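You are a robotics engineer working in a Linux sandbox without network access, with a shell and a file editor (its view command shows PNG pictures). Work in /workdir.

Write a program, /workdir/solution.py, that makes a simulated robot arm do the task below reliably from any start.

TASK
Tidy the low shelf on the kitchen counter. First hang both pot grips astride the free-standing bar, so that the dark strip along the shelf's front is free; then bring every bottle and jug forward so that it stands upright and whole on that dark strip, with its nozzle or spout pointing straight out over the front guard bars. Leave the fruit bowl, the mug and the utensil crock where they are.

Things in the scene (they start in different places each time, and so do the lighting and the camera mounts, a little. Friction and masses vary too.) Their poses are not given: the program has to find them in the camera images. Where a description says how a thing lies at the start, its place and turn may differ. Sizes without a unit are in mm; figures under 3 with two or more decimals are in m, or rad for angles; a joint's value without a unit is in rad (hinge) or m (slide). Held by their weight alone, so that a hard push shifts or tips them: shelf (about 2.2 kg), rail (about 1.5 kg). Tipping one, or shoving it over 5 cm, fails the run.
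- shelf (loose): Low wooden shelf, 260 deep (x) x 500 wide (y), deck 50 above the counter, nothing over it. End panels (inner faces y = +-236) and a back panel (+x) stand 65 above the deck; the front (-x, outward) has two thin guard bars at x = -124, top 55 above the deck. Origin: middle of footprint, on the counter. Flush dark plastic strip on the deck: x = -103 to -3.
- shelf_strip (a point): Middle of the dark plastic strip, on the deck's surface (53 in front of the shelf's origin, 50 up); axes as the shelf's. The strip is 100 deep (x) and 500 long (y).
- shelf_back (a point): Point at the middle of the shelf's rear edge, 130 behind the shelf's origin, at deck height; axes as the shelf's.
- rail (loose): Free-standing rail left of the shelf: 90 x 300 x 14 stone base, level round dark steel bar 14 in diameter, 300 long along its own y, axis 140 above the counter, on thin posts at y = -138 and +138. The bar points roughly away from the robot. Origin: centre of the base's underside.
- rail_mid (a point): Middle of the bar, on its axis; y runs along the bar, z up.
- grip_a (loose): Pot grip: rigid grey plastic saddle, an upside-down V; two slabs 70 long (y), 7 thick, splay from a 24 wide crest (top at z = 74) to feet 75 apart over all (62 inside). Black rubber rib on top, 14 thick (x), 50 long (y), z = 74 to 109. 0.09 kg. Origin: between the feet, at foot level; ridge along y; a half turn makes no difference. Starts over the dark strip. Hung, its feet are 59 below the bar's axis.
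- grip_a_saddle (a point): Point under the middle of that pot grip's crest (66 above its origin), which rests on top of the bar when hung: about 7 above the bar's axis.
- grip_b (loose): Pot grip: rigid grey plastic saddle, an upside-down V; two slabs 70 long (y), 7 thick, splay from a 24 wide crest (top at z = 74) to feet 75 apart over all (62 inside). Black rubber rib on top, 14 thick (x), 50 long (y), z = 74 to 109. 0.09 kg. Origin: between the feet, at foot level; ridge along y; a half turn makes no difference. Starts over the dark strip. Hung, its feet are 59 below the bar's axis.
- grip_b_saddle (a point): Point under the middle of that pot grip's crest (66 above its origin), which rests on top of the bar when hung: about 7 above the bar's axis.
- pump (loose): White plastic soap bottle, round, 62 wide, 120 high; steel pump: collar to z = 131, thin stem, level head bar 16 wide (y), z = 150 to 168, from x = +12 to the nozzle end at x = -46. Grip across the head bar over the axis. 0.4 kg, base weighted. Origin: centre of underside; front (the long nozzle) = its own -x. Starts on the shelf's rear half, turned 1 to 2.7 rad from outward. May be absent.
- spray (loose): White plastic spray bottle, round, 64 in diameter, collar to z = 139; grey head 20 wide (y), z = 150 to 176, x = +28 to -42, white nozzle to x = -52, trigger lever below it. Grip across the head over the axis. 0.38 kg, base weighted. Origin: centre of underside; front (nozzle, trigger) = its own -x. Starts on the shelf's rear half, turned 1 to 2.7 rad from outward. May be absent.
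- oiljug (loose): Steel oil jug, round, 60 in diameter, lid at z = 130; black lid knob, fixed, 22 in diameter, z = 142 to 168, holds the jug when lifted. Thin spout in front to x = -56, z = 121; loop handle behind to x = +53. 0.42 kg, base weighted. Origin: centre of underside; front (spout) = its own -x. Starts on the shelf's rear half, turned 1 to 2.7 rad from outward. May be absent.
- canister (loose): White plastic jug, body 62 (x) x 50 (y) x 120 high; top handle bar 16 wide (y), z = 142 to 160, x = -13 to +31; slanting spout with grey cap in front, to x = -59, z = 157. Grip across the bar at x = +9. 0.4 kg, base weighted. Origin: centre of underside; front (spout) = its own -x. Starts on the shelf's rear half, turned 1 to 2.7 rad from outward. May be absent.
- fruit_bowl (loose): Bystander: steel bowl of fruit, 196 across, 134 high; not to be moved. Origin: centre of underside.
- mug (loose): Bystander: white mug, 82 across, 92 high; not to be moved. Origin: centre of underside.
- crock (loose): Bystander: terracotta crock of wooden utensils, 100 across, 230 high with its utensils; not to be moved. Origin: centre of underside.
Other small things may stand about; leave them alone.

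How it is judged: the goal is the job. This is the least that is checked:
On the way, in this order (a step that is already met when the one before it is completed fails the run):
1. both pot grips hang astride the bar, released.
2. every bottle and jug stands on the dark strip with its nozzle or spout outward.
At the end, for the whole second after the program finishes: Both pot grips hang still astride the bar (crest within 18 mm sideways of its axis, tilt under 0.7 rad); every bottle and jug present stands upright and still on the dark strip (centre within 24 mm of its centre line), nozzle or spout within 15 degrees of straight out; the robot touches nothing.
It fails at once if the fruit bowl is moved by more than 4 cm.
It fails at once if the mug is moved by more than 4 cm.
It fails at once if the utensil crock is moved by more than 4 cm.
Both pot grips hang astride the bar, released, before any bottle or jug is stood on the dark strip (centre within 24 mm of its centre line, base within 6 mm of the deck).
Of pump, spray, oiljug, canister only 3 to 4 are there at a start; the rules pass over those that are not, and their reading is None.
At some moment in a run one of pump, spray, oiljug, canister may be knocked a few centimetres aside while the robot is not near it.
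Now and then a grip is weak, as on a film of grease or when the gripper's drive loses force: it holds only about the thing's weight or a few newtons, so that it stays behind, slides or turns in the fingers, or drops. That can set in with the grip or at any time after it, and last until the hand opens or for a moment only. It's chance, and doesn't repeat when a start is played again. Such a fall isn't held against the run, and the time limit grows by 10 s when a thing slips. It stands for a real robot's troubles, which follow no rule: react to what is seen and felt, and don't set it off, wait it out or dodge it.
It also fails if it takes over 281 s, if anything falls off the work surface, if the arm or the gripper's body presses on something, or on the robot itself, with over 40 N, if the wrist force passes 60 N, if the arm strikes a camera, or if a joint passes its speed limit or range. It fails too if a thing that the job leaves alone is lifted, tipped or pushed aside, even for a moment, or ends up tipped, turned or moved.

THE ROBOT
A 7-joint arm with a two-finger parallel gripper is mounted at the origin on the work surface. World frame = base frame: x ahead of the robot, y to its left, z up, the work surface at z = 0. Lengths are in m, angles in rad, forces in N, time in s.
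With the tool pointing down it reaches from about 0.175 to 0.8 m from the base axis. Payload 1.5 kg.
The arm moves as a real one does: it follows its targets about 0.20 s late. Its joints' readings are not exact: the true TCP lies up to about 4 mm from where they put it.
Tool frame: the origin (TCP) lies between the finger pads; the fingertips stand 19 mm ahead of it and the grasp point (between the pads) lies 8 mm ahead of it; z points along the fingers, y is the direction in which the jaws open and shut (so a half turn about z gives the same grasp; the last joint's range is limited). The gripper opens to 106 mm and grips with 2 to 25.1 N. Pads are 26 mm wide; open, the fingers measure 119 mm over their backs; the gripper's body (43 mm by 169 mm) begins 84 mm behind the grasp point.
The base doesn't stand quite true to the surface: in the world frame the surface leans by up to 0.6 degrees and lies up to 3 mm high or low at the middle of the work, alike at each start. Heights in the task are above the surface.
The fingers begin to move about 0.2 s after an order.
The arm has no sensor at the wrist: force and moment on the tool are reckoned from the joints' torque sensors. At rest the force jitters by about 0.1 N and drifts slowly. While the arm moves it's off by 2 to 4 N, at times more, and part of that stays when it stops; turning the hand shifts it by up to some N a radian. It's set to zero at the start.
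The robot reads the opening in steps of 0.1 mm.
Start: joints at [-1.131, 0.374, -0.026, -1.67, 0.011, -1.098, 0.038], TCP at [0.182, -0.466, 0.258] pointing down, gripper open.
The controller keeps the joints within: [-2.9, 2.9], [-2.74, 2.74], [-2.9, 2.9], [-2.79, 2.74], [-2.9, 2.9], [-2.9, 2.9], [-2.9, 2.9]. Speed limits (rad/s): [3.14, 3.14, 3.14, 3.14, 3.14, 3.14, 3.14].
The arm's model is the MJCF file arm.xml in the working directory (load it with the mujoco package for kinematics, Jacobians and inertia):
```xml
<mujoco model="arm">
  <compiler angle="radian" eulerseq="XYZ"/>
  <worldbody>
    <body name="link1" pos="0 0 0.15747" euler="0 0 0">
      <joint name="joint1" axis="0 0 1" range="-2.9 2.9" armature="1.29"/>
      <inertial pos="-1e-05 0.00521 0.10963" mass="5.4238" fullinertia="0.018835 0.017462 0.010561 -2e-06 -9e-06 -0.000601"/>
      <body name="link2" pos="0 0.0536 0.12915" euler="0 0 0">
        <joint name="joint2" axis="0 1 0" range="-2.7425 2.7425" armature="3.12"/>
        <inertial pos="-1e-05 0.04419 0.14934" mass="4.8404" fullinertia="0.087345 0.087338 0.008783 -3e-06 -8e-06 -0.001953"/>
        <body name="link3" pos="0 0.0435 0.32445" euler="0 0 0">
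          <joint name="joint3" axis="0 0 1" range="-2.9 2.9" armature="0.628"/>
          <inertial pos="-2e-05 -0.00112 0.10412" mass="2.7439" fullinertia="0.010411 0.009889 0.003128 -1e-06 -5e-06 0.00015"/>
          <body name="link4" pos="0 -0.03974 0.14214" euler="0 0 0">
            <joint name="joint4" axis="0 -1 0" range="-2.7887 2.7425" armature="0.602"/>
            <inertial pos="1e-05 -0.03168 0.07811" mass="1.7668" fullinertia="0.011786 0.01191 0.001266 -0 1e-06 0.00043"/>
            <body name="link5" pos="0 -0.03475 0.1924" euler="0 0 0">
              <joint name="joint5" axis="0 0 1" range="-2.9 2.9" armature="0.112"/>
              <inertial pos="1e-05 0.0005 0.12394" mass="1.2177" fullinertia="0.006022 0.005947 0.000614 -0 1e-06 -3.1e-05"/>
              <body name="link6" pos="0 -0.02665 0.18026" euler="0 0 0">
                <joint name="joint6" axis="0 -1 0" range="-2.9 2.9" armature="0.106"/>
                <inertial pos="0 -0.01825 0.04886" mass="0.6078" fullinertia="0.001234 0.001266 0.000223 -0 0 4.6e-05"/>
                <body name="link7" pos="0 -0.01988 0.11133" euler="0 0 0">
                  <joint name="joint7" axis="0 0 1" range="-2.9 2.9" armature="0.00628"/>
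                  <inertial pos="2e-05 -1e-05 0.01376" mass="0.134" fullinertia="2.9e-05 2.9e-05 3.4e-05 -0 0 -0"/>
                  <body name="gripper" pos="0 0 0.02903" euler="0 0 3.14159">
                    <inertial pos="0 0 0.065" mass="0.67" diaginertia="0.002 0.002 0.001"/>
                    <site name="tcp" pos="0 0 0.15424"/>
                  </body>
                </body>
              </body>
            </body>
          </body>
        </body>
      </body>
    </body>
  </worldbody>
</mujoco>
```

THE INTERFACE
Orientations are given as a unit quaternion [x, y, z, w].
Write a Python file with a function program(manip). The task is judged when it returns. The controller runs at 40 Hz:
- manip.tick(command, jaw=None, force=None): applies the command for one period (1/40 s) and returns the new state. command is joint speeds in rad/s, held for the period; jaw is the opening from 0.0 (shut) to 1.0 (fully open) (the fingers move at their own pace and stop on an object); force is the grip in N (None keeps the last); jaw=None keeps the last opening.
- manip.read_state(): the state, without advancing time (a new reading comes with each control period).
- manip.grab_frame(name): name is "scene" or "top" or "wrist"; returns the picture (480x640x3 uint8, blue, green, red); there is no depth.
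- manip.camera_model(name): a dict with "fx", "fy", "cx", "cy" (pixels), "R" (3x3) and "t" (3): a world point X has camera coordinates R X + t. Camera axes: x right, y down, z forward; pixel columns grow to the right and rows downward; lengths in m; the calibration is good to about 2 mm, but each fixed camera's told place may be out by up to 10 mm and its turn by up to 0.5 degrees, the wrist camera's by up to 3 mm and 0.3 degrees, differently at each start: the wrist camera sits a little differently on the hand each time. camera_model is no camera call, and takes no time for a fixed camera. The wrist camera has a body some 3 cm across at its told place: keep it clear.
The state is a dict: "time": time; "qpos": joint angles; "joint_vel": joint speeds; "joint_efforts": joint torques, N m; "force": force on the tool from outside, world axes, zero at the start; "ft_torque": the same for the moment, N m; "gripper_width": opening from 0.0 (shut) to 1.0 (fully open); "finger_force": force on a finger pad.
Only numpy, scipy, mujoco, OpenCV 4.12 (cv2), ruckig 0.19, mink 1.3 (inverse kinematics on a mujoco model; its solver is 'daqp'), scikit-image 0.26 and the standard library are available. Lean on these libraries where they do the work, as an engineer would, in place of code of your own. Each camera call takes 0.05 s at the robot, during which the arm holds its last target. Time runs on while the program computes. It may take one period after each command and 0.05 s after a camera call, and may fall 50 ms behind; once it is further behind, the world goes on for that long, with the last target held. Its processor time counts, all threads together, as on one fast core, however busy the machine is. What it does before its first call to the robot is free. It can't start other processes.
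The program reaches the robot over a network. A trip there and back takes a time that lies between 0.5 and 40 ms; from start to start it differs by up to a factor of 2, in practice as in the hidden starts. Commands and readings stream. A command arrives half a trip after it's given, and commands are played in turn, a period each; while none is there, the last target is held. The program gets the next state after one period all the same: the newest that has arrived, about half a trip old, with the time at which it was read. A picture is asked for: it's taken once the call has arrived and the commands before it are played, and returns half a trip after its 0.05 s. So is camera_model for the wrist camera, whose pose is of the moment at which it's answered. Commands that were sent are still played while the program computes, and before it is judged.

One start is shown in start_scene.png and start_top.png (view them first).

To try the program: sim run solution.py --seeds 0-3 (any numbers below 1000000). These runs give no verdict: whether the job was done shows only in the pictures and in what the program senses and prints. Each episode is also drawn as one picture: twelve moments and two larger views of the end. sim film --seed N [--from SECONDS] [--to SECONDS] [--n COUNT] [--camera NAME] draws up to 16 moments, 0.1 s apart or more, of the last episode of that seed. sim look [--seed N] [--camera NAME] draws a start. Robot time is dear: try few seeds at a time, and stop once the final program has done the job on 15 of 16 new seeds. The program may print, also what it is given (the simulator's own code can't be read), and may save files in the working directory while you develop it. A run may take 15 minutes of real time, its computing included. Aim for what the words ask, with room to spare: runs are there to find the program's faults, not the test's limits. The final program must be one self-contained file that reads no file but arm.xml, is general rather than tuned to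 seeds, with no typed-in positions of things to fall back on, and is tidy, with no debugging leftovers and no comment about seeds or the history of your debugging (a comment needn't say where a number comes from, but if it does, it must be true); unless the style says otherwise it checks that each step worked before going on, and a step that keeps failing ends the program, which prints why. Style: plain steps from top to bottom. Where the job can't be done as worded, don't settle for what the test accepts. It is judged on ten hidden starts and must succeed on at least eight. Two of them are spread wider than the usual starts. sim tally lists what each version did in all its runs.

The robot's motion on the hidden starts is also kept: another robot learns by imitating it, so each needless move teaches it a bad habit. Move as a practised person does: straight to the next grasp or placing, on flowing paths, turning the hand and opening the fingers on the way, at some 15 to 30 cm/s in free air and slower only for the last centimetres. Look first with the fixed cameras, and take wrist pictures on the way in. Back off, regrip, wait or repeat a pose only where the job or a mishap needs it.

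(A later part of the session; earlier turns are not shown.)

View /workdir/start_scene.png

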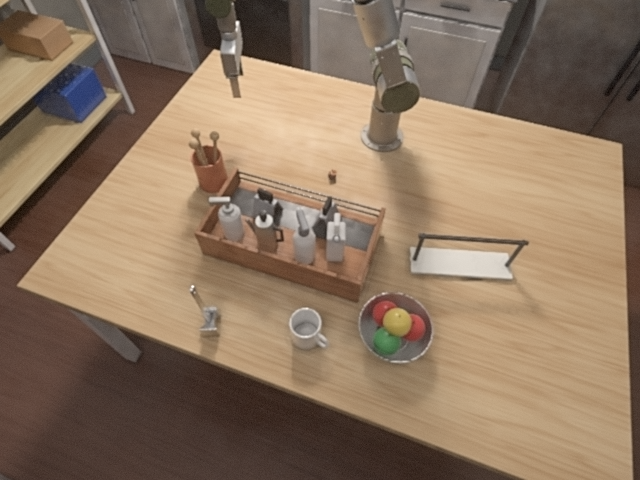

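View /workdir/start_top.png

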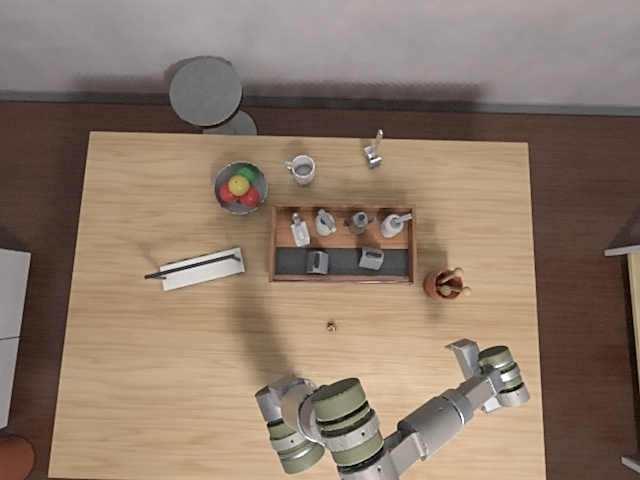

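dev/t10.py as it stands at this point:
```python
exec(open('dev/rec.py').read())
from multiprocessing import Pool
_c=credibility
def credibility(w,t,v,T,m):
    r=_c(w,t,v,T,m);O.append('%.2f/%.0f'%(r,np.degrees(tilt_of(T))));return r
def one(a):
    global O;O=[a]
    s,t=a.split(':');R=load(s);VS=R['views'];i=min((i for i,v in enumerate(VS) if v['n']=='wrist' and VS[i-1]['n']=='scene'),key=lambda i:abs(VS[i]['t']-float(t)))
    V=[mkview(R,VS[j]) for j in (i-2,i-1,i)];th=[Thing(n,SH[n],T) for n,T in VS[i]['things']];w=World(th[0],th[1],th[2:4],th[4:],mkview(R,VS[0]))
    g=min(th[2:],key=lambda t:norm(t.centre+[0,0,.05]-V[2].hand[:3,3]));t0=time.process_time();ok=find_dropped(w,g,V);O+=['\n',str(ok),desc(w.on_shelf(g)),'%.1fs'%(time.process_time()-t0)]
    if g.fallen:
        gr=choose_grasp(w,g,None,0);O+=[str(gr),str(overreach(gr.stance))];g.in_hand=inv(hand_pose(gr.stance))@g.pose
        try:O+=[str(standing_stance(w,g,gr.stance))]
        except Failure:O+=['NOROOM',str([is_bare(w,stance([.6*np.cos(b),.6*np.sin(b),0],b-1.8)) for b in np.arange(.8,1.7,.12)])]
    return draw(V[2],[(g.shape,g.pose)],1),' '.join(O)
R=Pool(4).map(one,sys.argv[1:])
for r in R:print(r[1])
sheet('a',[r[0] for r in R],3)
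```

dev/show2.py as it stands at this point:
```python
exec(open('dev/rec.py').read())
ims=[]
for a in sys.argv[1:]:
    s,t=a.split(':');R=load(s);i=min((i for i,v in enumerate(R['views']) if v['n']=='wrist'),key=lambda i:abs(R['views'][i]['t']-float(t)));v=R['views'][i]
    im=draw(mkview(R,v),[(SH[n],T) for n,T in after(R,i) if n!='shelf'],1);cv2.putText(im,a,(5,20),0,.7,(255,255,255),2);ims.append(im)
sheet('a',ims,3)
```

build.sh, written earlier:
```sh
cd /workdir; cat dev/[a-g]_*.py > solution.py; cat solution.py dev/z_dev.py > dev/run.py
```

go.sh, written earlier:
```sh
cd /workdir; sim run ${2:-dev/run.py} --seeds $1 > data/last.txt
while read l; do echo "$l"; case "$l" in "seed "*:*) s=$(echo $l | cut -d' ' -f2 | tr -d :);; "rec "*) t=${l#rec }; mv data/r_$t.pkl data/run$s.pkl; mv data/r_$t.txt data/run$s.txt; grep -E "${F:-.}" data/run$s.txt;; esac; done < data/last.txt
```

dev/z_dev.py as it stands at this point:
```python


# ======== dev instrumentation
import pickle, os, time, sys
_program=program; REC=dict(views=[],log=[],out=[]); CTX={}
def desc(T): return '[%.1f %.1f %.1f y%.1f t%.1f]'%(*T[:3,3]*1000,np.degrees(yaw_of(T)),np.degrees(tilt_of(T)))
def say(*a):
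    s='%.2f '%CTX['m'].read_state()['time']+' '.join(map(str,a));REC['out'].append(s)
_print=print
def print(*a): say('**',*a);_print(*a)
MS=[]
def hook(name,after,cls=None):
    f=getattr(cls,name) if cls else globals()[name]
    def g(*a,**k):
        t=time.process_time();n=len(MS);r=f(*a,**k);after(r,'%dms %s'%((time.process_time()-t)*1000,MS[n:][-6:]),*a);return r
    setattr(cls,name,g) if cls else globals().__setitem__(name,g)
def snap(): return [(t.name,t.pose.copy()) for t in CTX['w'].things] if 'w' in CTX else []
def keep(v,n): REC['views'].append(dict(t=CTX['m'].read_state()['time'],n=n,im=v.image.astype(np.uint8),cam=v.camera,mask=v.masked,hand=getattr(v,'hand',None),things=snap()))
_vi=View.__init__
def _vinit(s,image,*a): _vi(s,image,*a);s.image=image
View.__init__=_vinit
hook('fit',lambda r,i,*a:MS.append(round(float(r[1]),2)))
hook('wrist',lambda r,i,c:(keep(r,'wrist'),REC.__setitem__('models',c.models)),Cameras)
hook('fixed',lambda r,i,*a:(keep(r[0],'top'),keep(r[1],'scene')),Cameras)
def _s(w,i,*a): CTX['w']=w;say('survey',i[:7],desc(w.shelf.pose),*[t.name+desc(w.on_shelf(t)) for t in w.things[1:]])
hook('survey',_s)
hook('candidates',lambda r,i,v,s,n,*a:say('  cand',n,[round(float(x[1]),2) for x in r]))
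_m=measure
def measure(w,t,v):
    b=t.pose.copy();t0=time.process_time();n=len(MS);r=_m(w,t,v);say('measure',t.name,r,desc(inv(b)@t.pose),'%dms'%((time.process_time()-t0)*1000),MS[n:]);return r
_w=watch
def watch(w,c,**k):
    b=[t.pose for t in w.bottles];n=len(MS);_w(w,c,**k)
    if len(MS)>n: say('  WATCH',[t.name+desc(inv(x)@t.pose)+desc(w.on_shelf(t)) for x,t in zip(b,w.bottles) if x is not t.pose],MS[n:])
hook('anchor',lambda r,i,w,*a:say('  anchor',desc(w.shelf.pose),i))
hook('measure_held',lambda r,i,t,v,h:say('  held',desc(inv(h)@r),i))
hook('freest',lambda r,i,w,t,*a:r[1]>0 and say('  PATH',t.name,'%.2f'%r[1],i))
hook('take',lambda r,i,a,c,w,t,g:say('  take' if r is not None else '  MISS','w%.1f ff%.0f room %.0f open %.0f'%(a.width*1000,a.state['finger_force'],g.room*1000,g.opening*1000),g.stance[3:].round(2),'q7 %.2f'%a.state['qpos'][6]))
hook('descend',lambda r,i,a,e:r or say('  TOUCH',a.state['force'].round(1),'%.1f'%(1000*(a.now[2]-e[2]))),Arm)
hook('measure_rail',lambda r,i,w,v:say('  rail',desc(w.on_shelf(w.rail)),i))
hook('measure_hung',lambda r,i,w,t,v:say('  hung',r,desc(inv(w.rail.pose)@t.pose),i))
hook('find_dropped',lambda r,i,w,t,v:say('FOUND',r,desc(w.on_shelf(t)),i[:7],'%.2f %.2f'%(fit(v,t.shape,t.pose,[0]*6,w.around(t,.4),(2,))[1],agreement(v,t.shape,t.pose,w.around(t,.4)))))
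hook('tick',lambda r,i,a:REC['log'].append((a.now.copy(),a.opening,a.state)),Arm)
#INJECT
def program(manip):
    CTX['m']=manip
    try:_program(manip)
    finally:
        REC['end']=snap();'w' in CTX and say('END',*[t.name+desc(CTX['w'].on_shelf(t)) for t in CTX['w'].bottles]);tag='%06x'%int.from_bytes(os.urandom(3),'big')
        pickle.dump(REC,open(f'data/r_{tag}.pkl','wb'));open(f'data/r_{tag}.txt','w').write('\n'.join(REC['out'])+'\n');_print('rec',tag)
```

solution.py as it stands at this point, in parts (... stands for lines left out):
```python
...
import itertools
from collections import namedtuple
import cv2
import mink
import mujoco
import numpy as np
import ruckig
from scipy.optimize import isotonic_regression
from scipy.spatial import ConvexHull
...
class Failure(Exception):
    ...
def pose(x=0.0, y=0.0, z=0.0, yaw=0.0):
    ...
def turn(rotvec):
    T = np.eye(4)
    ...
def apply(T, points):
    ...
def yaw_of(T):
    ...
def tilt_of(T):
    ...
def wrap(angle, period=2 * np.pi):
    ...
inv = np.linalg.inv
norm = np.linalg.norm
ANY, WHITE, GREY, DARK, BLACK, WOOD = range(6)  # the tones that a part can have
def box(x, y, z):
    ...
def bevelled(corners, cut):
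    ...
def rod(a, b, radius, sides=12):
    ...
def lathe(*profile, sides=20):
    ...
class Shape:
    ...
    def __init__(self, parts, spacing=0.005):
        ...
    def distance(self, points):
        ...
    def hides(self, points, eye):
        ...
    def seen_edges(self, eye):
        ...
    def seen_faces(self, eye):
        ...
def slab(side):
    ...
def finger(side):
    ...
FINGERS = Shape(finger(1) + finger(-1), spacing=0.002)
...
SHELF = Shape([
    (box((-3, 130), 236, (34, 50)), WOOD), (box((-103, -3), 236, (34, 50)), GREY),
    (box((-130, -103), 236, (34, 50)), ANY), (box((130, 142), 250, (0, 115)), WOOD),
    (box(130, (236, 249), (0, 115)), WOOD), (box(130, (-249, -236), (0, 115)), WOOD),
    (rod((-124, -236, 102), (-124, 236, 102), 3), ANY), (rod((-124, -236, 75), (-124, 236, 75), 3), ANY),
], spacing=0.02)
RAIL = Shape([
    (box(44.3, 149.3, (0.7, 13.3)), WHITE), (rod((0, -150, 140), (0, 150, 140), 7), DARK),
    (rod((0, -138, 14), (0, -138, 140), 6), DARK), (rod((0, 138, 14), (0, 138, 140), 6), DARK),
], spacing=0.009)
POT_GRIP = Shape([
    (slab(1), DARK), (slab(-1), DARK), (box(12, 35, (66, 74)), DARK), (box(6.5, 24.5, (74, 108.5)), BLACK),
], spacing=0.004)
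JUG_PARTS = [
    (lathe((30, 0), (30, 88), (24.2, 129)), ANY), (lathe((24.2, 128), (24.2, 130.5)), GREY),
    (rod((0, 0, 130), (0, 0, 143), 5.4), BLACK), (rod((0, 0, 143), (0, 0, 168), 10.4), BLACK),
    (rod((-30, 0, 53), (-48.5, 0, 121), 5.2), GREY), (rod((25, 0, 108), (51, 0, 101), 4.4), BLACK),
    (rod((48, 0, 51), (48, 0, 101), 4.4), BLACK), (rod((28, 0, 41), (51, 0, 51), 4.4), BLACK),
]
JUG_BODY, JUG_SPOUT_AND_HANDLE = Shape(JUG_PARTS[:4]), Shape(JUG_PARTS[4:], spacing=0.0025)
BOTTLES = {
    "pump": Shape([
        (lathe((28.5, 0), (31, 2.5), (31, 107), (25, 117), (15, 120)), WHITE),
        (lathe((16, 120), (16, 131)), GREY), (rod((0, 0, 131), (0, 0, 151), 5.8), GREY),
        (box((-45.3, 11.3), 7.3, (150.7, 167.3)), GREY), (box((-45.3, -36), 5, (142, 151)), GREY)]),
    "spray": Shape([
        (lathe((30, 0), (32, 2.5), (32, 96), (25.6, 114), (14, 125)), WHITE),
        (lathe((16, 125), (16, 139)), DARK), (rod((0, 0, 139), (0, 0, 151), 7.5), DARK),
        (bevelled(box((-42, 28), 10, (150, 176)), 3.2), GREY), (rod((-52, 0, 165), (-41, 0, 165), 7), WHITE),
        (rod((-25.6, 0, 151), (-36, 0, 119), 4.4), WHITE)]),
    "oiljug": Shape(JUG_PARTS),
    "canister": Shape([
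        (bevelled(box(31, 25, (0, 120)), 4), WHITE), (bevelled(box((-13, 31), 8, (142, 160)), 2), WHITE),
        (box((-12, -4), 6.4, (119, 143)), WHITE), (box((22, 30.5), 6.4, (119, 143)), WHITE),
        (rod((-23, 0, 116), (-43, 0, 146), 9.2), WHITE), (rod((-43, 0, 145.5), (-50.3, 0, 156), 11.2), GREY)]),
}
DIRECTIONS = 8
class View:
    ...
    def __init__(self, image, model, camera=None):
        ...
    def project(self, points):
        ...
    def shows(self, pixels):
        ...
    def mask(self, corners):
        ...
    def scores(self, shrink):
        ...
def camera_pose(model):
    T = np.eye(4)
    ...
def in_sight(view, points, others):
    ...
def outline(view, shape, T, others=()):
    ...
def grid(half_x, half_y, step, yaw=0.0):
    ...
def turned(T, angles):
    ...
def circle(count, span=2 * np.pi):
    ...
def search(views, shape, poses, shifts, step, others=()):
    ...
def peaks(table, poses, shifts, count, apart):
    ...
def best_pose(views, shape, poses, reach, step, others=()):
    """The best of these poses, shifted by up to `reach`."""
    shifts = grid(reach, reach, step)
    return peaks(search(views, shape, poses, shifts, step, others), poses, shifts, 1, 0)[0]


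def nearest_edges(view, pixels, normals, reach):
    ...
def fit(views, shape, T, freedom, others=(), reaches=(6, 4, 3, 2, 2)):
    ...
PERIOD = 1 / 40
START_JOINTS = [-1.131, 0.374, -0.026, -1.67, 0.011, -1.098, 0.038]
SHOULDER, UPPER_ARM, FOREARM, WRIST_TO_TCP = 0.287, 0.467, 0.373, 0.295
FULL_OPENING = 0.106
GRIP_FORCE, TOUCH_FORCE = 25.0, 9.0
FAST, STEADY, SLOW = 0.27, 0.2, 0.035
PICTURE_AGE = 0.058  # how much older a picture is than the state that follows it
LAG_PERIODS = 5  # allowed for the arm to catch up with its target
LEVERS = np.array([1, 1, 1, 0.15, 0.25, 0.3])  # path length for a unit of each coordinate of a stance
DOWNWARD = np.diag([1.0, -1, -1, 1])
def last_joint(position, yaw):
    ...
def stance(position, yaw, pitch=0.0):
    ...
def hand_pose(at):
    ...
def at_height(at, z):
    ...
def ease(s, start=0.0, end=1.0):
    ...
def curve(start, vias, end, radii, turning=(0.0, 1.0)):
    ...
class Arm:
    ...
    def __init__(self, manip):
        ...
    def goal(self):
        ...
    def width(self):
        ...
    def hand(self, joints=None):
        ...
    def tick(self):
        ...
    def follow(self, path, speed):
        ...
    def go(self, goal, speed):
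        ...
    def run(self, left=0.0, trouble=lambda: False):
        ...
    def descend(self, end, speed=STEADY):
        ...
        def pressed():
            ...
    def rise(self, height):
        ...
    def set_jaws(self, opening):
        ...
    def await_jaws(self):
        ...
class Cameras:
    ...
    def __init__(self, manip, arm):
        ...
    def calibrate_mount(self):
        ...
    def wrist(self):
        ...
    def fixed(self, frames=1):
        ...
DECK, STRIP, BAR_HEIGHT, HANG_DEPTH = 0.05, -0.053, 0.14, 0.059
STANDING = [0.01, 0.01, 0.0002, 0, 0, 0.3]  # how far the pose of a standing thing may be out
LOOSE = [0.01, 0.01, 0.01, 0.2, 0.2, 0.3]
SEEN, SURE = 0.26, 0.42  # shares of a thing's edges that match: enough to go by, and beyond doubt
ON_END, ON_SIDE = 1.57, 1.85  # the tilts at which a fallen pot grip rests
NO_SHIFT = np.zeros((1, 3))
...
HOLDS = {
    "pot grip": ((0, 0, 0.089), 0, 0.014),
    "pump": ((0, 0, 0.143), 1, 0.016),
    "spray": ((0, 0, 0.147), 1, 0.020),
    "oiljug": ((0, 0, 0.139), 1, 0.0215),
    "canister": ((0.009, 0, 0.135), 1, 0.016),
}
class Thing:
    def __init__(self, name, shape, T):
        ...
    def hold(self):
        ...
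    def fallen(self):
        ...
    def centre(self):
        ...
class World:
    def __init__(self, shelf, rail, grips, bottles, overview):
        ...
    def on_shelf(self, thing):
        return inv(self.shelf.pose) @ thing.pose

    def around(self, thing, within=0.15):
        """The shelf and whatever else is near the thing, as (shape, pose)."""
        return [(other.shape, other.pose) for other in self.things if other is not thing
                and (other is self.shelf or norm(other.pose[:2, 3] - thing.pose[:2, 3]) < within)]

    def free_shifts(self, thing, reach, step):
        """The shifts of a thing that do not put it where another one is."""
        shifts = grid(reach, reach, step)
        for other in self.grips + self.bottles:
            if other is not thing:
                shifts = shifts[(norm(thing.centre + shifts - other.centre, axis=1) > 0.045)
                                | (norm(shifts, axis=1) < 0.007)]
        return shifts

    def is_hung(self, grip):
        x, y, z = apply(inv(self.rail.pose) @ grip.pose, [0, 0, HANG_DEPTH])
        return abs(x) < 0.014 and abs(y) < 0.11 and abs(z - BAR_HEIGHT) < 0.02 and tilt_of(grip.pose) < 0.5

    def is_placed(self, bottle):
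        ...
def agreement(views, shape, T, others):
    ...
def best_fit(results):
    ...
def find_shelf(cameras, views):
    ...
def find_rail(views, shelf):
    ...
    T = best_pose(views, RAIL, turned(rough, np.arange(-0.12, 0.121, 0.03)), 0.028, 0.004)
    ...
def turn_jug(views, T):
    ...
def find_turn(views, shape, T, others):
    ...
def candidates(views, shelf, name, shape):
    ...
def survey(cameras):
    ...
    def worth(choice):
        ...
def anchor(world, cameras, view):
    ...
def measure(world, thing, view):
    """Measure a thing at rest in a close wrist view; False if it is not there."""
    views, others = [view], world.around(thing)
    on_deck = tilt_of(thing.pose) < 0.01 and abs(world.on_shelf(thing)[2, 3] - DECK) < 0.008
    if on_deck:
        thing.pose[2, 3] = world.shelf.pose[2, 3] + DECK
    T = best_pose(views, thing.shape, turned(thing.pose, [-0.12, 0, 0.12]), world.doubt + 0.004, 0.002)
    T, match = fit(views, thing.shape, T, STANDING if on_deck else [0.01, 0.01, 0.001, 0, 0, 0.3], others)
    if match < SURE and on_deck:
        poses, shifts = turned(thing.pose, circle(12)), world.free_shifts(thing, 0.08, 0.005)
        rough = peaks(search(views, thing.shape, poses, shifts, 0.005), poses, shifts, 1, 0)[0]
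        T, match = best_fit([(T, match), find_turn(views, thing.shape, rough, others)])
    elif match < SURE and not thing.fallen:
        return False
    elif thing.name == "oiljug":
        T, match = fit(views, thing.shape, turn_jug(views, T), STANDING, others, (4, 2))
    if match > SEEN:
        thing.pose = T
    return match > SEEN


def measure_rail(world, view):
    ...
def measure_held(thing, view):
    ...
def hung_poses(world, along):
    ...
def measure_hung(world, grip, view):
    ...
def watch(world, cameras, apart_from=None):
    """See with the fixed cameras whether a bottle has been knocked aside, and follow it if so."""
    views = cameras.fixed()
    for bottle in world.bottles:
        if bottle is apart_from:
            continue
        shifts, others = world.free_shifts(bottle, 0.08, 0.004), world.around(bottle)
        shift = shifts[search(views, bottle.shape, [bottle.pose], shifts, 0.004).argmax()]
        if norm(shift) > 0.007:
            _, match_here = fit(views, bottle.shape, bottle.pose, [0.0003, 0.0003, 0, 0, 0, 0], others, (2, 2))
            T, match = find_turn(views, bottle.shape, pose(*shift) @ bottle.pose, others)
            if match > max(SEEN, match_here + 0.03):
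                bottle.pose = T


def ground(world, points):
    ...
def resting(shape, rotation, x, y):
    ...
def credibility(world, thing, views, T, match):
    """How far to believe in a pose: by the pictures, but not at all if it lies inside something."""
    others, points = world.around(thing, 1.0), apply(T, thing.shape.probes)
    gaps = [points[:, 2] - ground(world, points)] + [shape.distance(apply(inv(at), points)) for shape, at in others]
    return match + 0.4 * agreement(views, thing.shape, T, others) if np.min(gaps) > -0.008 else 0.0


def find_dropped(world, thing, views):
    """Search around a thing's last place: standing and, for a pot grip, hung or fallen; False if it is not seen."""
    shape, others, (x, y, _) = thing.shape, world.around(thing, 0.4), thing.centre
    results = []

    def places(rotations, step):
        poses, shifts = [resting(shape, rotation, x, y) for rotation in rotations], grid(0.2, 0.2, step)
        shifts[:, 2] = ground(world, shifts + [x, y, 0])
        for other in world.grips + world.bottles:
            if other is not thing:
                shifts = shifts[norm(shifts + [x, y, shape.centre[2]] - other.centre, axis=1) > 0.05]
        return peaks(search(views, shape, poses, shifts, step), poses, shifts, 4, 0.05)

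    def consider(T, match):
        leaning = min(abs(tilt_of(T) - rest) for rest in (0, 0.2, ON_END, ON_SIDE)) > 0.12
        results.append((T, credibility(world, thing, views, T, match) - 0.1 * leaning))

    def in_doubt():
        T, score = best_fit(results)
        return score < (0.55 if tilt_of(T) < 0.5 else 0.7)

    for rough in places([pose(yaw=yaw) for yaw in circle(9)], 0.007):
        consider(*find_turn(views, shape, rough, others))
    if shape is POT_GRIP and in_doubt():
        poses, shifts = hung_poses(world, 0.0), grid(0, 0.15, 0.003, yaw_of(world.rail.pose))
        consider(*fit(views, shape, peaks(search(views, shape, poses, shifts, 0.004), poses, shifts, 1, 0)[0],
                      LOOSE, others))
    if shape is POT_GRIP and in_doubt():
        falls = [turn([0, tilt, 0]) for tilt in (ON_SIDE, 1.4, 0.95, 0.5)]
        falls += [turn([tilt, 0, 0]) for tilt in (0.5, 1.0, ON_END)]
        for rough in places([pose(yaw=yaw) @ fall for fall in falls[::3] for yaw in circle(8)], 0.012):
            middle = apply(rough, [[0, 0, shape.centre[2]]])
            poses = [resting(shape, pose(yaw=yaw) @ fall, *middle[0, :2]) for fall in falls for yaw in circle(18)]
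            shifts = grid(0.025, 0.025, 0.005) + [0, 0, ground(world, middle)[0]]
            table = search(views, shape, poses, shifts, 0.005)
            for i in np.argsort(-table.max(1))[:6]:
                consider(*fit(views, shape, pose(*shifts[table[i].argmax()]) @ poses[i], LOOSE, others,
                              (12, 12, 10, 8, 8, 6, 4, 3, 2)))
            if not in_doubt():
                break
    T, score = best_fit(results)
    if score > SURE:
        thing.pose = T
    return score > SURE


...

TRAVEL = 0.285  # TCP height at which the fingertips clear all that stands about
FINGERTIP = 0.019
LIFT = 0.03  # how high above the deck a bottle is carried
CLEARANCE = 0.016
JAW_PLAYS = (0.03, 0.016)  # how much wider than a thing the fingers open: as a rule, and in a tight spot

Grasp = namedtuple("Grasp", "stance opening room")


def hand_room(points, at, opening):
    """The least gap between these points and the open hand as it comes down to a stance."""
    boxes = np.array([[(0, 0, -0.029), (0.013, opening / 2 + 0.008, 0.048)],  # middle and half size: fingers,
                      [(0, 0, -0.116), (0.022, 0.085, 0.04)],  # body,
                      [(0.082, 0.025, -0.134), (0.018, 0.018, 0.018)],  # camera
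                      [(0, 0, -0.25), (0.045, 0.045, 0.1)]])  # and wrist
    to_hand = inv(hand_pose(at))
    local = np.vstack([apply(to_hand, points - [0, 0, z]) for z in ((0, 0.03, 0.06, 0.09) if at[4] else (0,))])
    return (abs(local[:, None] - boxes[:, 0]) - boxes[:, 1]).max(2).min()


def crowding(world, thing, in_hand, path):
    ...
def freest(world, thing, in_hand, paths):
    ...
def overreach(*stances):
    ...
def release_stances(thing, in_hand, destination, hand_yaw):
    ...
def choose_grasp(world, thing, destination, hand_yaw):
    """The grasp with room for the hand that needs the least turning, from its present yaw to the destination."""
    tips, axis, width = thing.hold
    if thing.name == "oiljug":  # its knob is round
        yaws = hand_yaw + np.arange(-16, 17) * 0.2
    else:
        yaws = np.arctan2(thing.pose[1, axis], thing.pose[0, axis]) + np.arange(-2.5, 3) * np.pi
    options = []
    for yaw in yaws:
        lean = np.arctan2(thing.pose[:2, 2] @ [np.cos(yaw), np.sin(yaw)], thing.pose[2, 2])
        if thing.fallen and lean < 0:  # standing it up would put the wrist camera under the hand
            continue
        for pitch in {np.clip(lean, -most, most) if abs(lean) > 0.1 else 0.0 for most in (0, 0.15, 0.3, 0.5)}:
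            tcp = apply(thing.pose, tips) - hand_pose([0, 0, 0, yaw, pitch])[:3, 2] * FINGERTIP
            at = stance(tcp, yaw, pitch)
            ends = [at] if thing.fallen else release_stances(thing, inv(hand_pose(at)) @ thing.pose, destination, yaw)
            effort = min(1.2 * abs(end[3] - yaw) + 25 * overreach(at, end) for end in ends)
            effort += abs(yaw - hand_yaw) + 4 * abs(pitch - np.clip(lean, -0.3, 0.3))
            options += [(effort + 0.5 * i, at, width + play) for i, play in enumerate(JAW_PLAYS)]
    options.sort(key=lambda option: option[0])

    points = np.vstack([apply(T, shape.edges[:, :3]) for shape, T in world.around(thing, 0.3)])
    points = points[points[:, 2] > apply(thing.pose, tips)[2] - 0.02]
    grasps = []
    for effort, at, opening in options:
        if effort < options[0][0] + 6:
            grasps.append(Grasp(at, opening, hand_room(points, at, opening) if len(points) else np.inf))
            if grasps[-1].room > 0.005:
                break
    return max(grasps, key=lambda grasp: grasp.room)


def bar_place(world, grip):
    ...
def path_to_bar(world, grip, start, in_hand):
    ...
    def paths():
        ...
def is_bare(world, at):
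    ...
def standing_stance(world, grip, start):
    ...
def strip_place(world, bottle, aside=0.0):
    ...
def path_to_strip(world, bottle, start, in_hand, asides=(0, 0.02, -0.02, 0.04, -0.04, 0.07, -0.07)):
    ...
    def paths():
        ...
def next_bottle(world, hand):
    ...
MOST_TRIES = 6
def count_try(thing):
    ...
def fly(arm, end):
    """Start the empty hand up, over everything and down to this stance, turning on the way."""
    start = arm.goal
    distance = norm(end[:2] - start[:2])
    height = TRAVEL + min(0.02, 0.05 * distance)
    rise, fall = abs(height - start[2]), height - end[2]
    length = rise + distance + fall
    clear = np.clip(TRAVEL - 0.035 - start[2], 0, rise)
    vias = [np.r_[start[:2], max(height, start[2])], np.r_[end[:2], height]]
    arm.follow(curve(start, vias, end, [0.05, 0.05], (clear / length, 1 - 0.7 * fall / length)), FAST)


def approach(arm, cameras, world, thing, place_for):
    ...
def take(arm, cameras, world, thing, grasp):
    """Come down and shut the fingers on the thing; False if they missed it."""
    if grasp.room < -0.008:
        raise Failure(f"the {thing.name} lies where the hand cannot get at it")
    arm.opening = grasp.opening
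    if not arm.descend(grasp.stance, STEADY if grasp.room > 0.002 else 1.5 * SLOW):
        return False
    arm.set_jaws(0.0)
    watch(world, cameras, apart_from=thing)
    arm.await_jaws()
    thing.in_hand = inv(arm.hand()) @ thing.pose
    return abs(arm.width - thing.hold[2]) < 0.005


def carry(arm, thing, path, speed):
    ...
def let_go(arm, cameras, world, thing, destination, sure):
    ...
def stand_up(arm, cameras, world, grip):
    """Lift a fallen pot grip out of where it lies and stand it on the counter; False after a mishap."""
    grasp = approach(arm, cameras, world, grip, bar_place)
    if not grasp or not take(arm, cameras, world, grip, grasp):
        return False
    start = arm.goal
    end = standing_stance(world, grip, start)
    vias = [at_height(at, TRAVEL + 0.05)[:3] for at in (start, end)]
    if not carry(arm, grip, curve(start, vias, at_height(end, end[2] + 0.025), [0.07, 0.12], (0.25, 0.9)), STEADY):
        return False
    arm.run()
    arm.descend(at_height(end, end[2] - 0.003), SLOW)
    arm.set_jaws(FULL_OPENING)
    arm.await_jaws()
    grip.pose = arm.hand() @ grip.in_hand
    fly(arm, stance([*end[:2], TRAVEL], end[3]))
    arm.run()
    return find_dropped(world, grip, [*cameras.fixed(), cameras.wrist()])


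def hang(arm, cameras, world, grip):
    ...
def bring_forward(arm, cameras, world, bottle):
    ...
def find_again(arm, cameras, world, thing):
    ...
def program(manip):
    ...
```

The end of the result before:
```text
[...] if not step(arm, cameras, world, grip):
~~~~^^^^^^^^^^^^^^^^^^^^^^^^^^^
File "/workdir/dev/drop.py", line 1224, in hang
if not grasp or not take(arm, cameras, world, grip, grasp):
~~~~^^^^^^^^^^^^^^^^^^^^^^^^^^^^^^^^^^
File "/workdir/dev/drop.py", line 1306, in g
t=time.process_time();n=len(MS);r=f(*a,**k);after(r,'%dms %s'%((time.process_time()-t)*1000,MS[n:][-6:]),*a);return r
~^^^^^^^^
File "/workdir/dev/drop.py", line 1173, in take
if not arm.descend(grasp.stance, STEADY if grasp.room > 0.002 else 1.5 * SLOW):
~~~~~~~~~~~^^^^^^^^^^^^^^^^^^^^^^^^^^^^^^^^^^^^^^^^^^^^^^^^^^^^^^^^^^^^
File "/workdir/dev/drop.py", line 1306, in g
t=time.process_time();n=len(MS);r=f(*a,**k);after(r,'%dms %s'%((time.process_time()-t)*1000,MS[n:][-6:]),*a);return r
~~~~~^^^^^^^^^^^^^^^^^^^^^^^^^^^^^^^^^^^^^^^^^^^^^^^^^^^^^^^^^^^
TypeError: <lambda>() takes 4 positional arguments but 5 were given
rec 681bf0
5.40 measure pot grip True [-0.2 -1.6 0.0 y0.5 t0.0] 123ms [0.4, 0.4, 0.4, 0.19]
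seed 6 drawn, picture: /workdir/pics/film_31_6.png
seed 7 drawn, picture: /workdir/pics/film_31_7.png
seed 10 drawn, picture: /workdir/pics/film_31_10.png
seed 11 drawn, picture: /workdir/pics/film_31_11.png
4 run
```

```bash
cd /workdir; sed -i "s/hook('descend',lambda r,i,a,e:/hook('descend',lambda r,i,a,e,*_:/; s/hook('measure_held',lambda r,i,t,v,h:say('  held',desc(inv(h)@r),i))/_h=measure_held\ndef measure_held(t,v):\n    h=t.in_hand;r=_h(t,v);say('  held',r,desc(inv(h)@t.in_hand),MS[-2:]);return r/" dev/z_dev.py
sh dev/build.sh; F='INJ|FOUND|MISS|TOUCH|PATH|WATCH|False|hung|take|measure pot|held' sh dev/go.sh 7,10 dev/drop.py | grep -v "^The"
```

```text
seed 7: ran (30.1 s, 6.86 s of it while the program computed)
peaks (forces smoothed over 0.04 s; joint_speed as a share of its limit): {'wrist_N': 5.13, 'joint_speed': 0.42}
printed:
Done: both pot grips hang on the bar, and the bottles and jugs face out on the strip.
rec df8ea0
5.19 measure pot grip True [-1.0 1.0 -0.0 y0.6 t0.0] 20ms [0.57]
6.91   take w13.9 ff25 room 43 open 44 [0.33 0.   0.  ] q7 -0.45
8.08 INJECT pot grip [-65.1 158.9 173.0 y-65.7 t0.2]
10.31 FOUND True [-62.9 241.6 50.0 y-87.1 t0.0] 1537ms  0.35 0.62
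11.34 measure pot grip True [0.1 0.7 -0.0 y-0.3 t0.0] 148ms [0.34, 0.34, 0.34, 0.04]
13.06   take w14.0 ff24 room 31 open 44 [ 0.14  0.   -0.  ] q7 0.15
15.38   held True [-2.0 -0.7 -4.9 y-0.1 t0.4] [0.38, 0.57]
17.01   hung True [0.6 39.7 80.5 y-0.0 t0.5] 52ms [0.47]
20.54 measure pot grip True [-0.3 -0.1 0.0 y1.5 t0.0] 26ms [0.43]
22.27   take w13.9 ff25 room 26 open 44 [1.11 0.   0.  ] q7 -1.56
24.20 INJECT pot grip [-82.0 182.0 171.2 y-14.9 t0.2]
28.80 FOUND True [-115.1 581.5 86.3 y-1.2 t6.5] 5481ms  0.36 0.28
seed 10: ran (14.58 s, 4.42 s of it while the program computed)
peaks (forces smoothed over 0.04 s; joint_speed as a share of its limit): {'wrist_N': 1.76, 'joint_speed': 0.52}
printed:
Stopped: the pot grip lies where the hand cannot get at it.
rec ea5a95
5.70 measure pot grip True [1.9 -1.4 -0.0 y0.5 t0.0] 21ms [0.49]
7.42   take w13.9 ff25 room 24 open 44 [-0.32  0.   -0.  ] q7 0.44
8.82 INJECT pot grip [-119.6 255.3 174.9 y55.5 t0.1]
12.03 FOUND True [-255.9 363.1 46.7 y14.2 t110.4] 2869ms  0.58 0.60
13.23 measure pot grip True [0.2 1.8 -0.5 y0.1 t0.3] 13ms [0.6]
seed 7 drawn, picture: /workdir/pics/film_33_7.png
seed 10 drawn, picture: /workdir/pics/film_33_10.png
2 run
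```

```bash
cd /workdir; cp data/run7.pkl data/runE7.pkl; cp data/run10.pkl data/runE10.pkl; python dev/t10.py E7:25 E10:9.5; python dev/show2.py 7:9 7:11.3 7:25 10:9.5 10:13.2
```

View /workdir/pics/a.png

```text
E7:25 0.30/0 0.21/0 0.08/0 0.38/0 0.47/6 0.41/78 0.37/61 0.00/84 0.00/85 0.25/122 0.00/109 0.44/26 0.38/85 0.53/66 0.15/21 0.00/106 0.39/85 0.29/87 0.33/109 0.29/68 0.33/113 0.00/51 0.32/88 0.32/81 0.29/107 0.26/123 0.00/109 0.31/65 0.15/104 
 True [-115.1 581.5 86.3 yaw -1.2 tilt -6.32 1.26] 6.7s
E10:9.5 0.25/0 0.19/0 0.28/0 0.24/0 0.30/3 0.82/110 0.56/90 0.24/81 0.77/110 0.23/95 0.00/41 
 True [-255.9 363.1 46.7 yaw 14.2 tilt 51.98 13.49] 2.4s Grasp(stance=array([ 0.3692,  0.2991,  0.0693,  0.1529,  0.    , -0.    ]), opening=0.08600000000000001, room=np.float64(-0.01159039770139496)) 0.0 [ 0.1577  0.5789  0.0485 -0.1952 -1.4    -0.    ]
```

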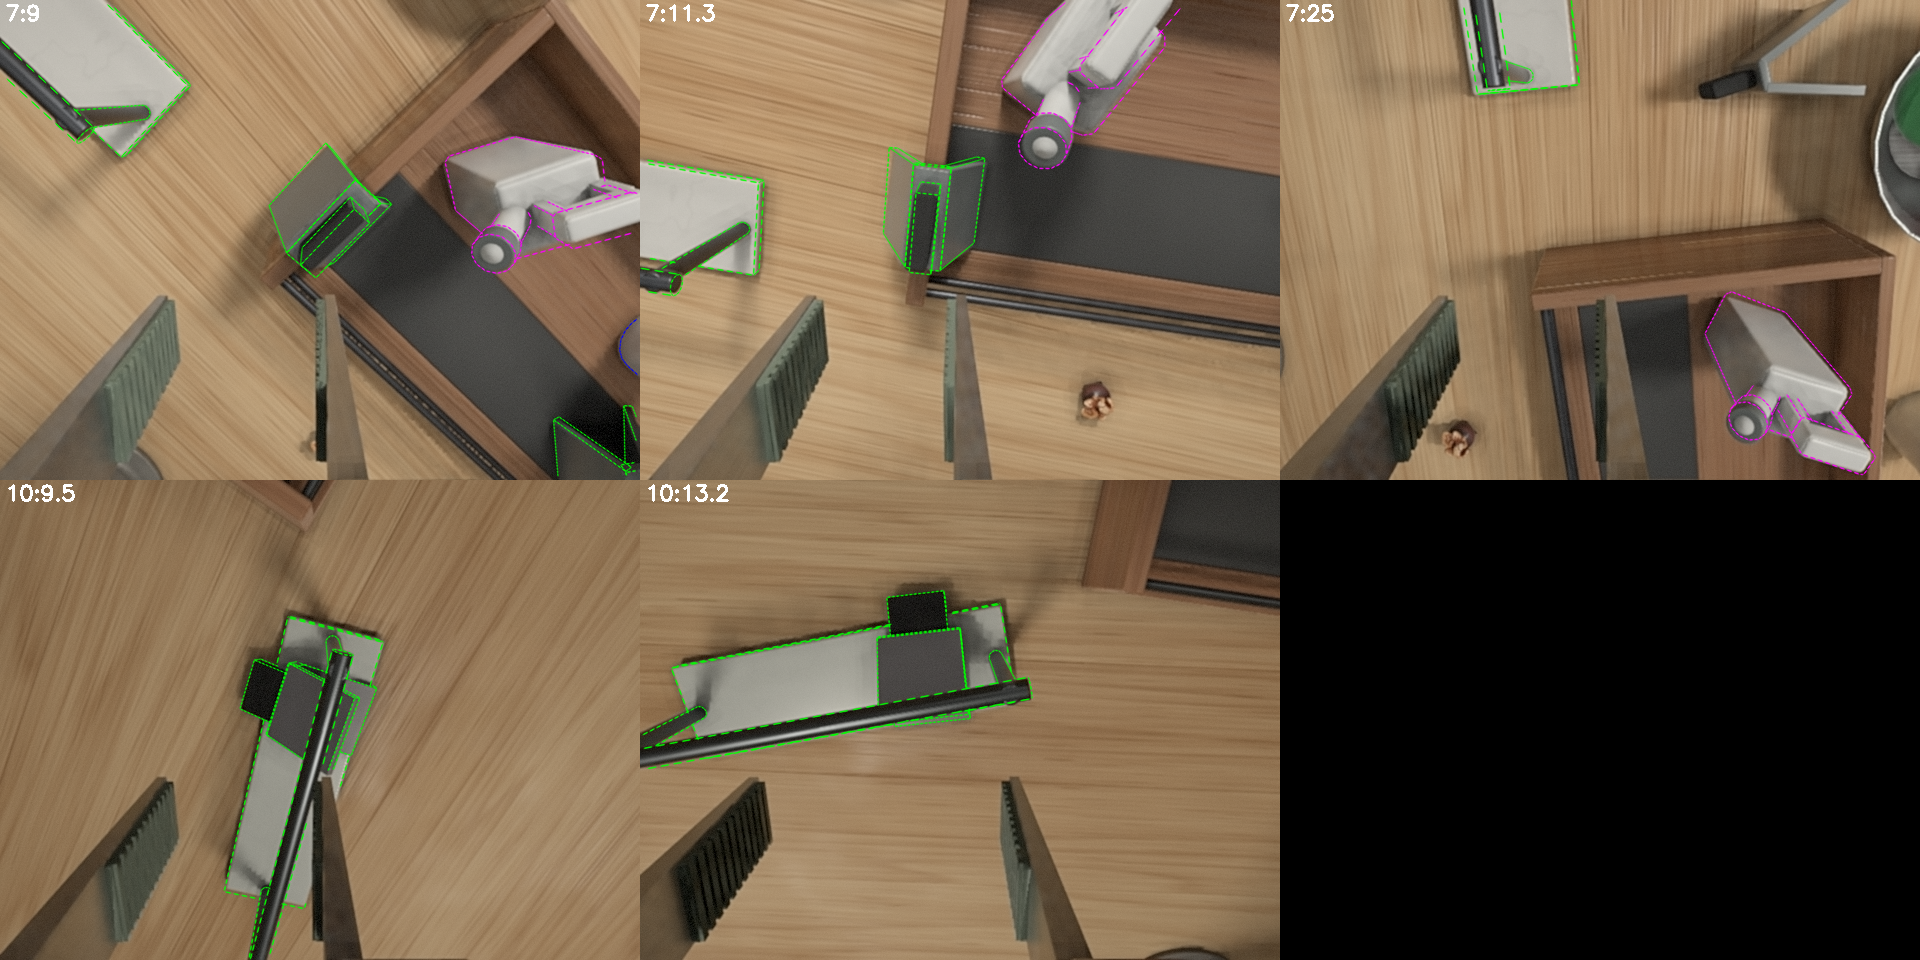

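```bash
cd /workdir; python - <<'E'
exec(open('dev/ed.py').read())
ed('e_world','''    elif match < SURE and not thing.fallen:
        return False
''','','''    def free_shifts(self, thing, reach, step):
        """The shifts of a thing that do not put it where another one is."""
        shifts = grid(reach, reach, step)
        for other in self.grips + self.bottles:
            if other is not thing:
                shifts = shifts[(norm(thing.centre + shifts - other.centre, axis=1) > 0.045)
                                | (norm(shifts, axis=1) < 0.007)]
''','''    def free_shifts(self, thing, T, shifts):
        """Those shifts of a thing from this pose that do not put it where another one is."""
        centre = apply(T, [0, 0, thing.shape.centre[2]])
        for other in self.grips + self.bottles:
            if other is not thing:
                shifts = shifts[norm(centre + shifts - other.centre, axis=1) > 0.042]
''','world.free_shifts(thing, 0.08, 0.005)','world.free_shifts(thing, thing.pose, grid(0.08, 0.08, 0.005))',
'world.free_shifts(bottle, 0.08, 0.004)','world.free_shifts(bottle, bottle.pose, grid(0.08, 0.08, 0.004))',
'grid(0.2, 0.2, step)','grid(reach, reach, step)','''    results = []

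    def places''','''    reach, results = 0.27 if shape is POT_GRIP else 0.16, []

    def places''','''        for other in world.grips + world.bottles:
            if other is not thing:
                shifts = shifts[norm(shifts + [x, y, shape.centre[2]] - other.centre, axis=1) > 0.05]
''','''        shifts = world.free_shifts(thing, poses[0], shifts)
''','''        poses, shifts = hung_poses(world, 0.0), grid(0, 0.15, 0.003, yaw_of(world.rail.pose))
''','''        poses = hung_poses(world, 0.0)
        shifts = world.free_shifts(thing, poses[0], grid(0, 0.15, 0.003, yaw_of(world.rail.pose)))
''','''    return match + 0.4 * agreement(views, thing.shape, T, others) if np.min(gaps) > -0.008 else 0.0
''','''    if np.min(gaps) < -0.008 or len(world.free_shifts(thing, T, NO_SHIFT)) == 0:
        return 0.0
    return match + 0.4 * agreement(views, thing.shape, T, others)
''')
ed('f_plan','"stance opening room")','"stance entry opening room")  # the hand comes straight down to the entry stance',
'''def hand_room(points, at, opening):
    """The least gap between these points and the open hand as it comes down to a stance."""''','''def hand_room(points, at, entry, opening):
    """The least gap between these points and the open hand as it comes in to a stance."""''',
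'''    to_hand = inv(hand_pose(at))
    local = np.vstack([apply(to_hand, points - [0, 0, z]) for z in ((0, 0.03, 0.06, 0.09) if at[4] else (0,))])
''','''    way_in = [at_height(entry, entry[2] + z) for z in np.arange(5) * 0.03] if at[4] else []
    local = np.vstack([apply(inv(hand_pose(there)), points) for there in [at, *way_in]])
''','(0, 0.15, 0.3, 0.5)}','(0, 0.15, 0.3, 0.55, 0.8)}','''            options += [(effort + 0.5 * i, at, width + play) for''','''            aside = np.array([0.075 * np.cos(yaw), 0.075 * np.sin(yaw), 0.02, 0, 0, 0]) * (under_bar and pitch > 0)
            options += [(effort + 0.5 * i, at, at + aside, width + play) for''','''    options = []
    for yaw in yaws:''','''    under_bar = thing.fallen and (abs(apply(inv(world.rail.pose), thing.centre)) < [0.055, 0.16, 0.1]).all()
    options = []
    for yaw in yaws:''','for effort, at, opening in options:','for effort, *grasp in options:','Grasp(at, opening, hand_room(points, at, opening) if','Grasp(*grasp, hand_room(points, *grasp) if')
ed('g_job','''    if not arm.descend(grasp.stance, STEADY if grasp.room > 0.002 else 1.5 * SLOW):
        return False
''','''    if not arm.descend(grasp.entry, STEADY if grasp.room > 0.002 and not thing.fallen else 2 * SLOW):
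        return False
    if (grasp.entry != grasp.stance).any() and not arm.descend(grasp.stance, 2 * SLOW):
        return False
''','''    start = arm.goal
    end = standing_stance''','''    if not carry(arm, grip, [arm.goal, grasp.entry], 2 * SLOW):
        return False
    start = arm.goal
    end = standing_stance''')
E
sh dev/build.sh; python dev/t10.py E7:25 E10:9.5 D7:9 D9:21;  F='INJ|FOUND|MISS|TOUCH|PATH|WATCH|False|hung|take|measure pot|held' sh dev/go.sh 6,7,10,11 dev/drop.py | grep -v "^The"
```

```text
E7:25 0.30/0 0.21/0 0.26/0 0.26/0 0.36/5 0.41/78 0.37/61 0.00/84 0.00/85 0.25/122 0.00/109 0.44/26 0.38/85 0.53/66 0.15/21 0.00/106 0.39/85 0.29/87 0.33/109 0.29/68 0.33/113 0.00/51 0.32/88 0.36/80 0.36/58 0.00/110 0.25/78 0.26/74 0.37/18 
 True [-47.7 126.4 96.9 yaw 84.5 tilt -3.78 52.04] 6.4s Grasp(stance=array([0.4433, 0.0022, 0.1401, 1.6597, 0.    , 0.    ]), entry=array([0.4433, 0.0022, 0.1401, 1.6597, 0.    , 0.    ]), opening=0.08600000000000001, room=np.float64(0.006069528049457505)) 0.0 [ 0.1134  0.528   0.0513 -0.1407 -0.8938 -0.    ]
E10:9.5 0.24/0 0.25/0 0.19/0 0.28/0 0.30/3 0.82/110 0.56/90 0.24/81 0.77/110 0.23/95 0.00/41 
 True [-255.9 363.1 46.7 yaw 14.2 tilt 51.98 13.49] 3.8s Grasp(stance=array([ 0.379 ,  0.3006,  0.0665,  0.1529,  0.55  , -0.    ]), entry=array([0.4531, 0.312 , 0.0865, 0.1529, 0.55  , 0.    ]), opening=0.08600000000000001, room=np.float64(0.0052201284982464485)) 0.0 [ 0.1577  0.5789  0.0433 -0.1952 -1.1271 -0.    ]
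D7:9 0.24/0 0.29/0 0.15/0 0.14/0 0.29/10 0.85/106 0.85/106 0.00/88 0.00/88 0.29/28 0.42/86 
 True [-122.1 285.1 33.4 yaw 87.1 tilt 4.38 54.85] 3.8s Grasp(stance=array([0.3594, 0.1687, 0.0591, 1.5675, 0.3   , 0.    ]), entry=array([0.3594, 0.1687, 0.0591, 1.5675, 0.3   , 0.    ]), opening=0.1, room=np.float64(0.014875200402123413)) 0.0 [ 0.1103  0.5286  0.042  -0.435  -1.3034 -0.    ]
D9:21 0.19/0 0.19/0 0.18/0 0.60/0 
 True [-12.2 168.3 50.0 yaw 179.7 tilt 0.00 -0.00] 1.7s
seed 6: ran (56.38 s, 19.98 s of it while the program computed)
peaks (forces smoothed over 0.04 s; joint_speed as a share of its limit): {'wrist_N': 1.75, 'joint_speed': 0.54}
printed:
Stopped: the pot grip is not to be found in a state to be picked up.
rec 1b764c
5.72 measure pot grip True [-0.4 -0.1 0.0 y1.4 t0.0] 19ms [0.54]
7.45   take w13.9 ff25 room 34 open 44 [-1.49  0.   -0.  ] q7 1.68
8.65 INJECT pot grip [-42.0 219.4 172.2 y-175.9 t0.0]
11.23 FOUND True [-60.8 119.0 50.0 y-173.6 t0.0] 1962ms  0.51 0.47
12.57 measure pot grip True [0.1 0.2 0.0 y0.5 t0.0] 18ms [0.46]
14.30   take w13.9 ff25 room 37 open 44 [-1.49  0.   -0.  ] q7 1.69
16.51   held True [-0.5 1.1 -0.0 y0.1 t0.0] [0.47, 0.52]
18.13   hung True [5.0 37.0 78.4 y0.2 t4.6] 57ms [0.48]
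21.12 measure pot grip True [1.6 1.0 -0.0 y1.3 t0.0] 21ms [0.53]
22.79   WATCH ['pump[63.6 -7.8 0.0 y-0.8 t0.0][53.0 85.0 50.0 y85.3 t0.0]'] [0.07, 0.46, 0.32, 0.32]
22.89   take w13.9 ff25 room 32 open 44 [-0.21  0.   -0.  ] q7 0.10
24.74 INJECT pot grip [-30.0 216.9 173.3 y-154.8 t0.1]
29.99 FOUND True [19.6 354.3 34.8 y-61.5 t90.9] 6289ms  0.51 0.53
33.43 measure pot grip True [2.7 0.1 -3.6 y-0.0 t0.3] 9ms [0.53]
37.53   take w23.0 ff25 room 11 open 44 [3.6 0.  0.6] q7 -2.50
42.58 FOUND True [-74.1 127.1 120.5 y84.6 t96.6] 5436ms  0.33 0.22
44.55 measure pot grip False [0.0 0.0 0.0 y0.0 t0.0] 15ms [0.12]
49.78 FOUND False [-74.1 127.1 120.5 y84.6 t96.6] 4903ms  0.11 0.05
55.02 FOUND False [-74.1 127.1 120.5 y84.6 t96.6] 6251ms  0.09 0.08
seed 7: ran (72.45 s, 12.34 s of it while the program computed)
peaks (forces smoothed over 0.04 s; joint_speed as a share of its limit): {'wrist_N': 9.77, 'joint_speed': 0.58}
printed:
Done: both pot grips hang on the bar, and the bottles and jugs face out on the strip.
rec 411b23
5.54 measure pot grip True [-1.0 0.9 -0.0 y0.6 t0.0] 14ms [0.57]
7.26   take w13.9 ff25 room 43 open 44 [0.33 0.   0.  ] q7 -0.45
8.38 INJECT pot grip [-63.5 146.6 172.2 y-67.4 t0.2]
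12.11 FOUND True [-99.8 177.7 87.7 y-13.1 t106.5] 3985ms  0.63 0.92
13.24 measure pot grip True [-0.5 -0.5 0.2 y-0.0 t0.1] 11ms [0.71]
16.54   take w69.9 ff25 room 8 open 100 [-0.12  0.15 -0.  ] q7 0.18
28.02 FOUND True [-316.0 686.5 -0.0 y155.7 t0.0] 1908ms  0.33 0.64
29.44 measure pot grip True [-3.5 -0.0 -0.3 y-5.6 t0.0] 15ms [0.42]
31.43   take w13.9 ff25 room 76 open 44 [ 1.14  0.   -0.  ] q7 0.23
33.21   held True [-0.7 -1.1 -0.0 y0.3 t0.0] [0.5, 0.58]
34.67   WATCH ['spray[18.1 49.3 0.0 y0.2 t0.0][9.5 -80.1 50.0 y131.3 t0.0]'] [0.07, 0.54, 0.47, 0.4]
34.88   hung True [9.5 39.5 79.6 y-0.1 t9.1] 39ms [0.4]
38.38 measure pot grip True [-2.3 -5.2 0.0 y-5.2 t0.0] 12ms [0.53]
40.11   take w13.9 ff25 room 21 open 44 [1. 0. 0.] q7 -1.46
42.23 INJECT pot grip [-118.6 220.5 175.7 y-14.2 t0.3]
47.42 FOUND True [-266.8 386.8 35.4 y70.8 t106.5] 5661ms  0.50 0.66
48.48 measure pot grip True [-0.9 0.3 3.6 y-0.1 t0.3] 10ms [0.7]
52.80   take w69.7 ff25 room 19 open 100 [1.31 0.3  0.  ] q7 -0.18
63.73 FOUND True [-313.4 690.0 -0.0 y-28.3 t0.0] 1807ms  0.42 0.66
65.11 measure pot grip True [2.0 -0.2 -0.2 y-2.1 t0.0] 15ms [0.41]
67.12   take w13.9 ff25 room 73 open 44 [ 1.13  0.   -0.  ] q7 0.23
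67.12   PATH pot grip 0.02 12ms []
69.47   held True [-0.1 1.3 -0.0 y-0.5 t0.0] [0.44, 0.59]
70.57   TOUCH [-5.5 -2.4 14.8] 5.6
71.05   hung True [-1.2 -58.7 83.0 y0.8 t2.0] 66ms [0.51]
seed 10: ran (51.42 s, 25.86 s of it while the program computed)
peaks (forces smoothed over 0.04 s; joint_speed as a share of its limit): {'wrist_N': 1.76, 'joint_speed': 0.56}
printed:
Stopped: the pot grip is not to be found in a state to be picked up.
rec e49559
5.93 measure pot grip True [2.0 -1.3 -0.0 y0.6 t0.0] 17ms [0.49]
7.65   take w13.9 ff25 room 24 open 44 [-0.32  0.   -0.  ] q7 0.44
8.62 INJECT pot grip [-67.4 168.1 166.5 y72.5 t0.2]
14.35 FOUND True [-65.6 226.3 83.5 y-94.9 t106.5] 7129ms  0.36 0.38
15.51 measure pot grip True [-0.2 -0.9 0.8 y-0.1 t0.4] 12ms [0.29]
18.76   WATCH ['spray[7.6 -33.8 0.0 y1.5 t0.0][97.7 -43.8 50.0 y73.0 t0.0]'] [0.09, 0.52, 0.4, 0.37]
19.11   take w2.1 ff0 room 4 open 86 [-1.66  0.   -0.  ] q7 1.91
24.96 FOUND True [-65.6 136.0 90.6 y-159.6 t89.0] 6598ms  0.22 0.44
27.42 measure pot grip False [0.0 0.0 0.0 y0.0 t0.0] 17ms [0.16]
32.59 FOUND True [-66.8 145.3 87.2 y91.3 t89.5] 7369ms  0.32 0.37
33.41 measure pot grip True [-0.0 -8.1 14.8 y0.0 t1.8] 18ms [0.29]
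37.25   take w2.1 ff0 room 10 open 86 [1.51 0.3  0.  ] q7 -0.89
44.44 FOUND False [-58.7 160.1 87.3 y93.1 t89.5] 6527ms  0.20 0.28
50.07 FOUND False [-58.7 160.1 87.3 y93.1 t89.5] 7577ms  0.25 0.29
seed 11: ran (14.31 s, 5.1 s of it while the program computed)
peaks (forces smoothed over 0.04 s; joint_speed as a share of its limit): {'wrist_N': 1.79, 'joint_speed': 0.43}
printed:
Stopped: the pot grip lies where the hand cannot get at it.
rec 22766e
5.71 measure pot grip True [-0.0 -1.6 0.0 y-179.6 t0.0] 142ms [0.41, 0.41, 0.41, 0.2]
7.43   take w13.9 ff25 room 24 open 44 [-0.5  0.  -0. ] q7 0.43
8.36 INJECT pot grip [-51.3 137.8 161.4 y-116.1 t0.3]
11.83 FOUND True [-79.5 180.0 88.3 y46.5 t90.5] 3592ms  0.57 0.76
12.92 measure pot grip True [0.9 0.2 1.3 y-0.0 t0.5] 12ms [0.47]
seed 6 drawn, picture: /workdir/pics/film_37_6.png
seed 7 drawn, picture: /workdir/pics/film_37_7.png
seed 10 drawn, picture: /workdir/pics/film_37_10.png
seed 11 drawn, picture: /workdir/pics/film_37_11.png
4 run
```

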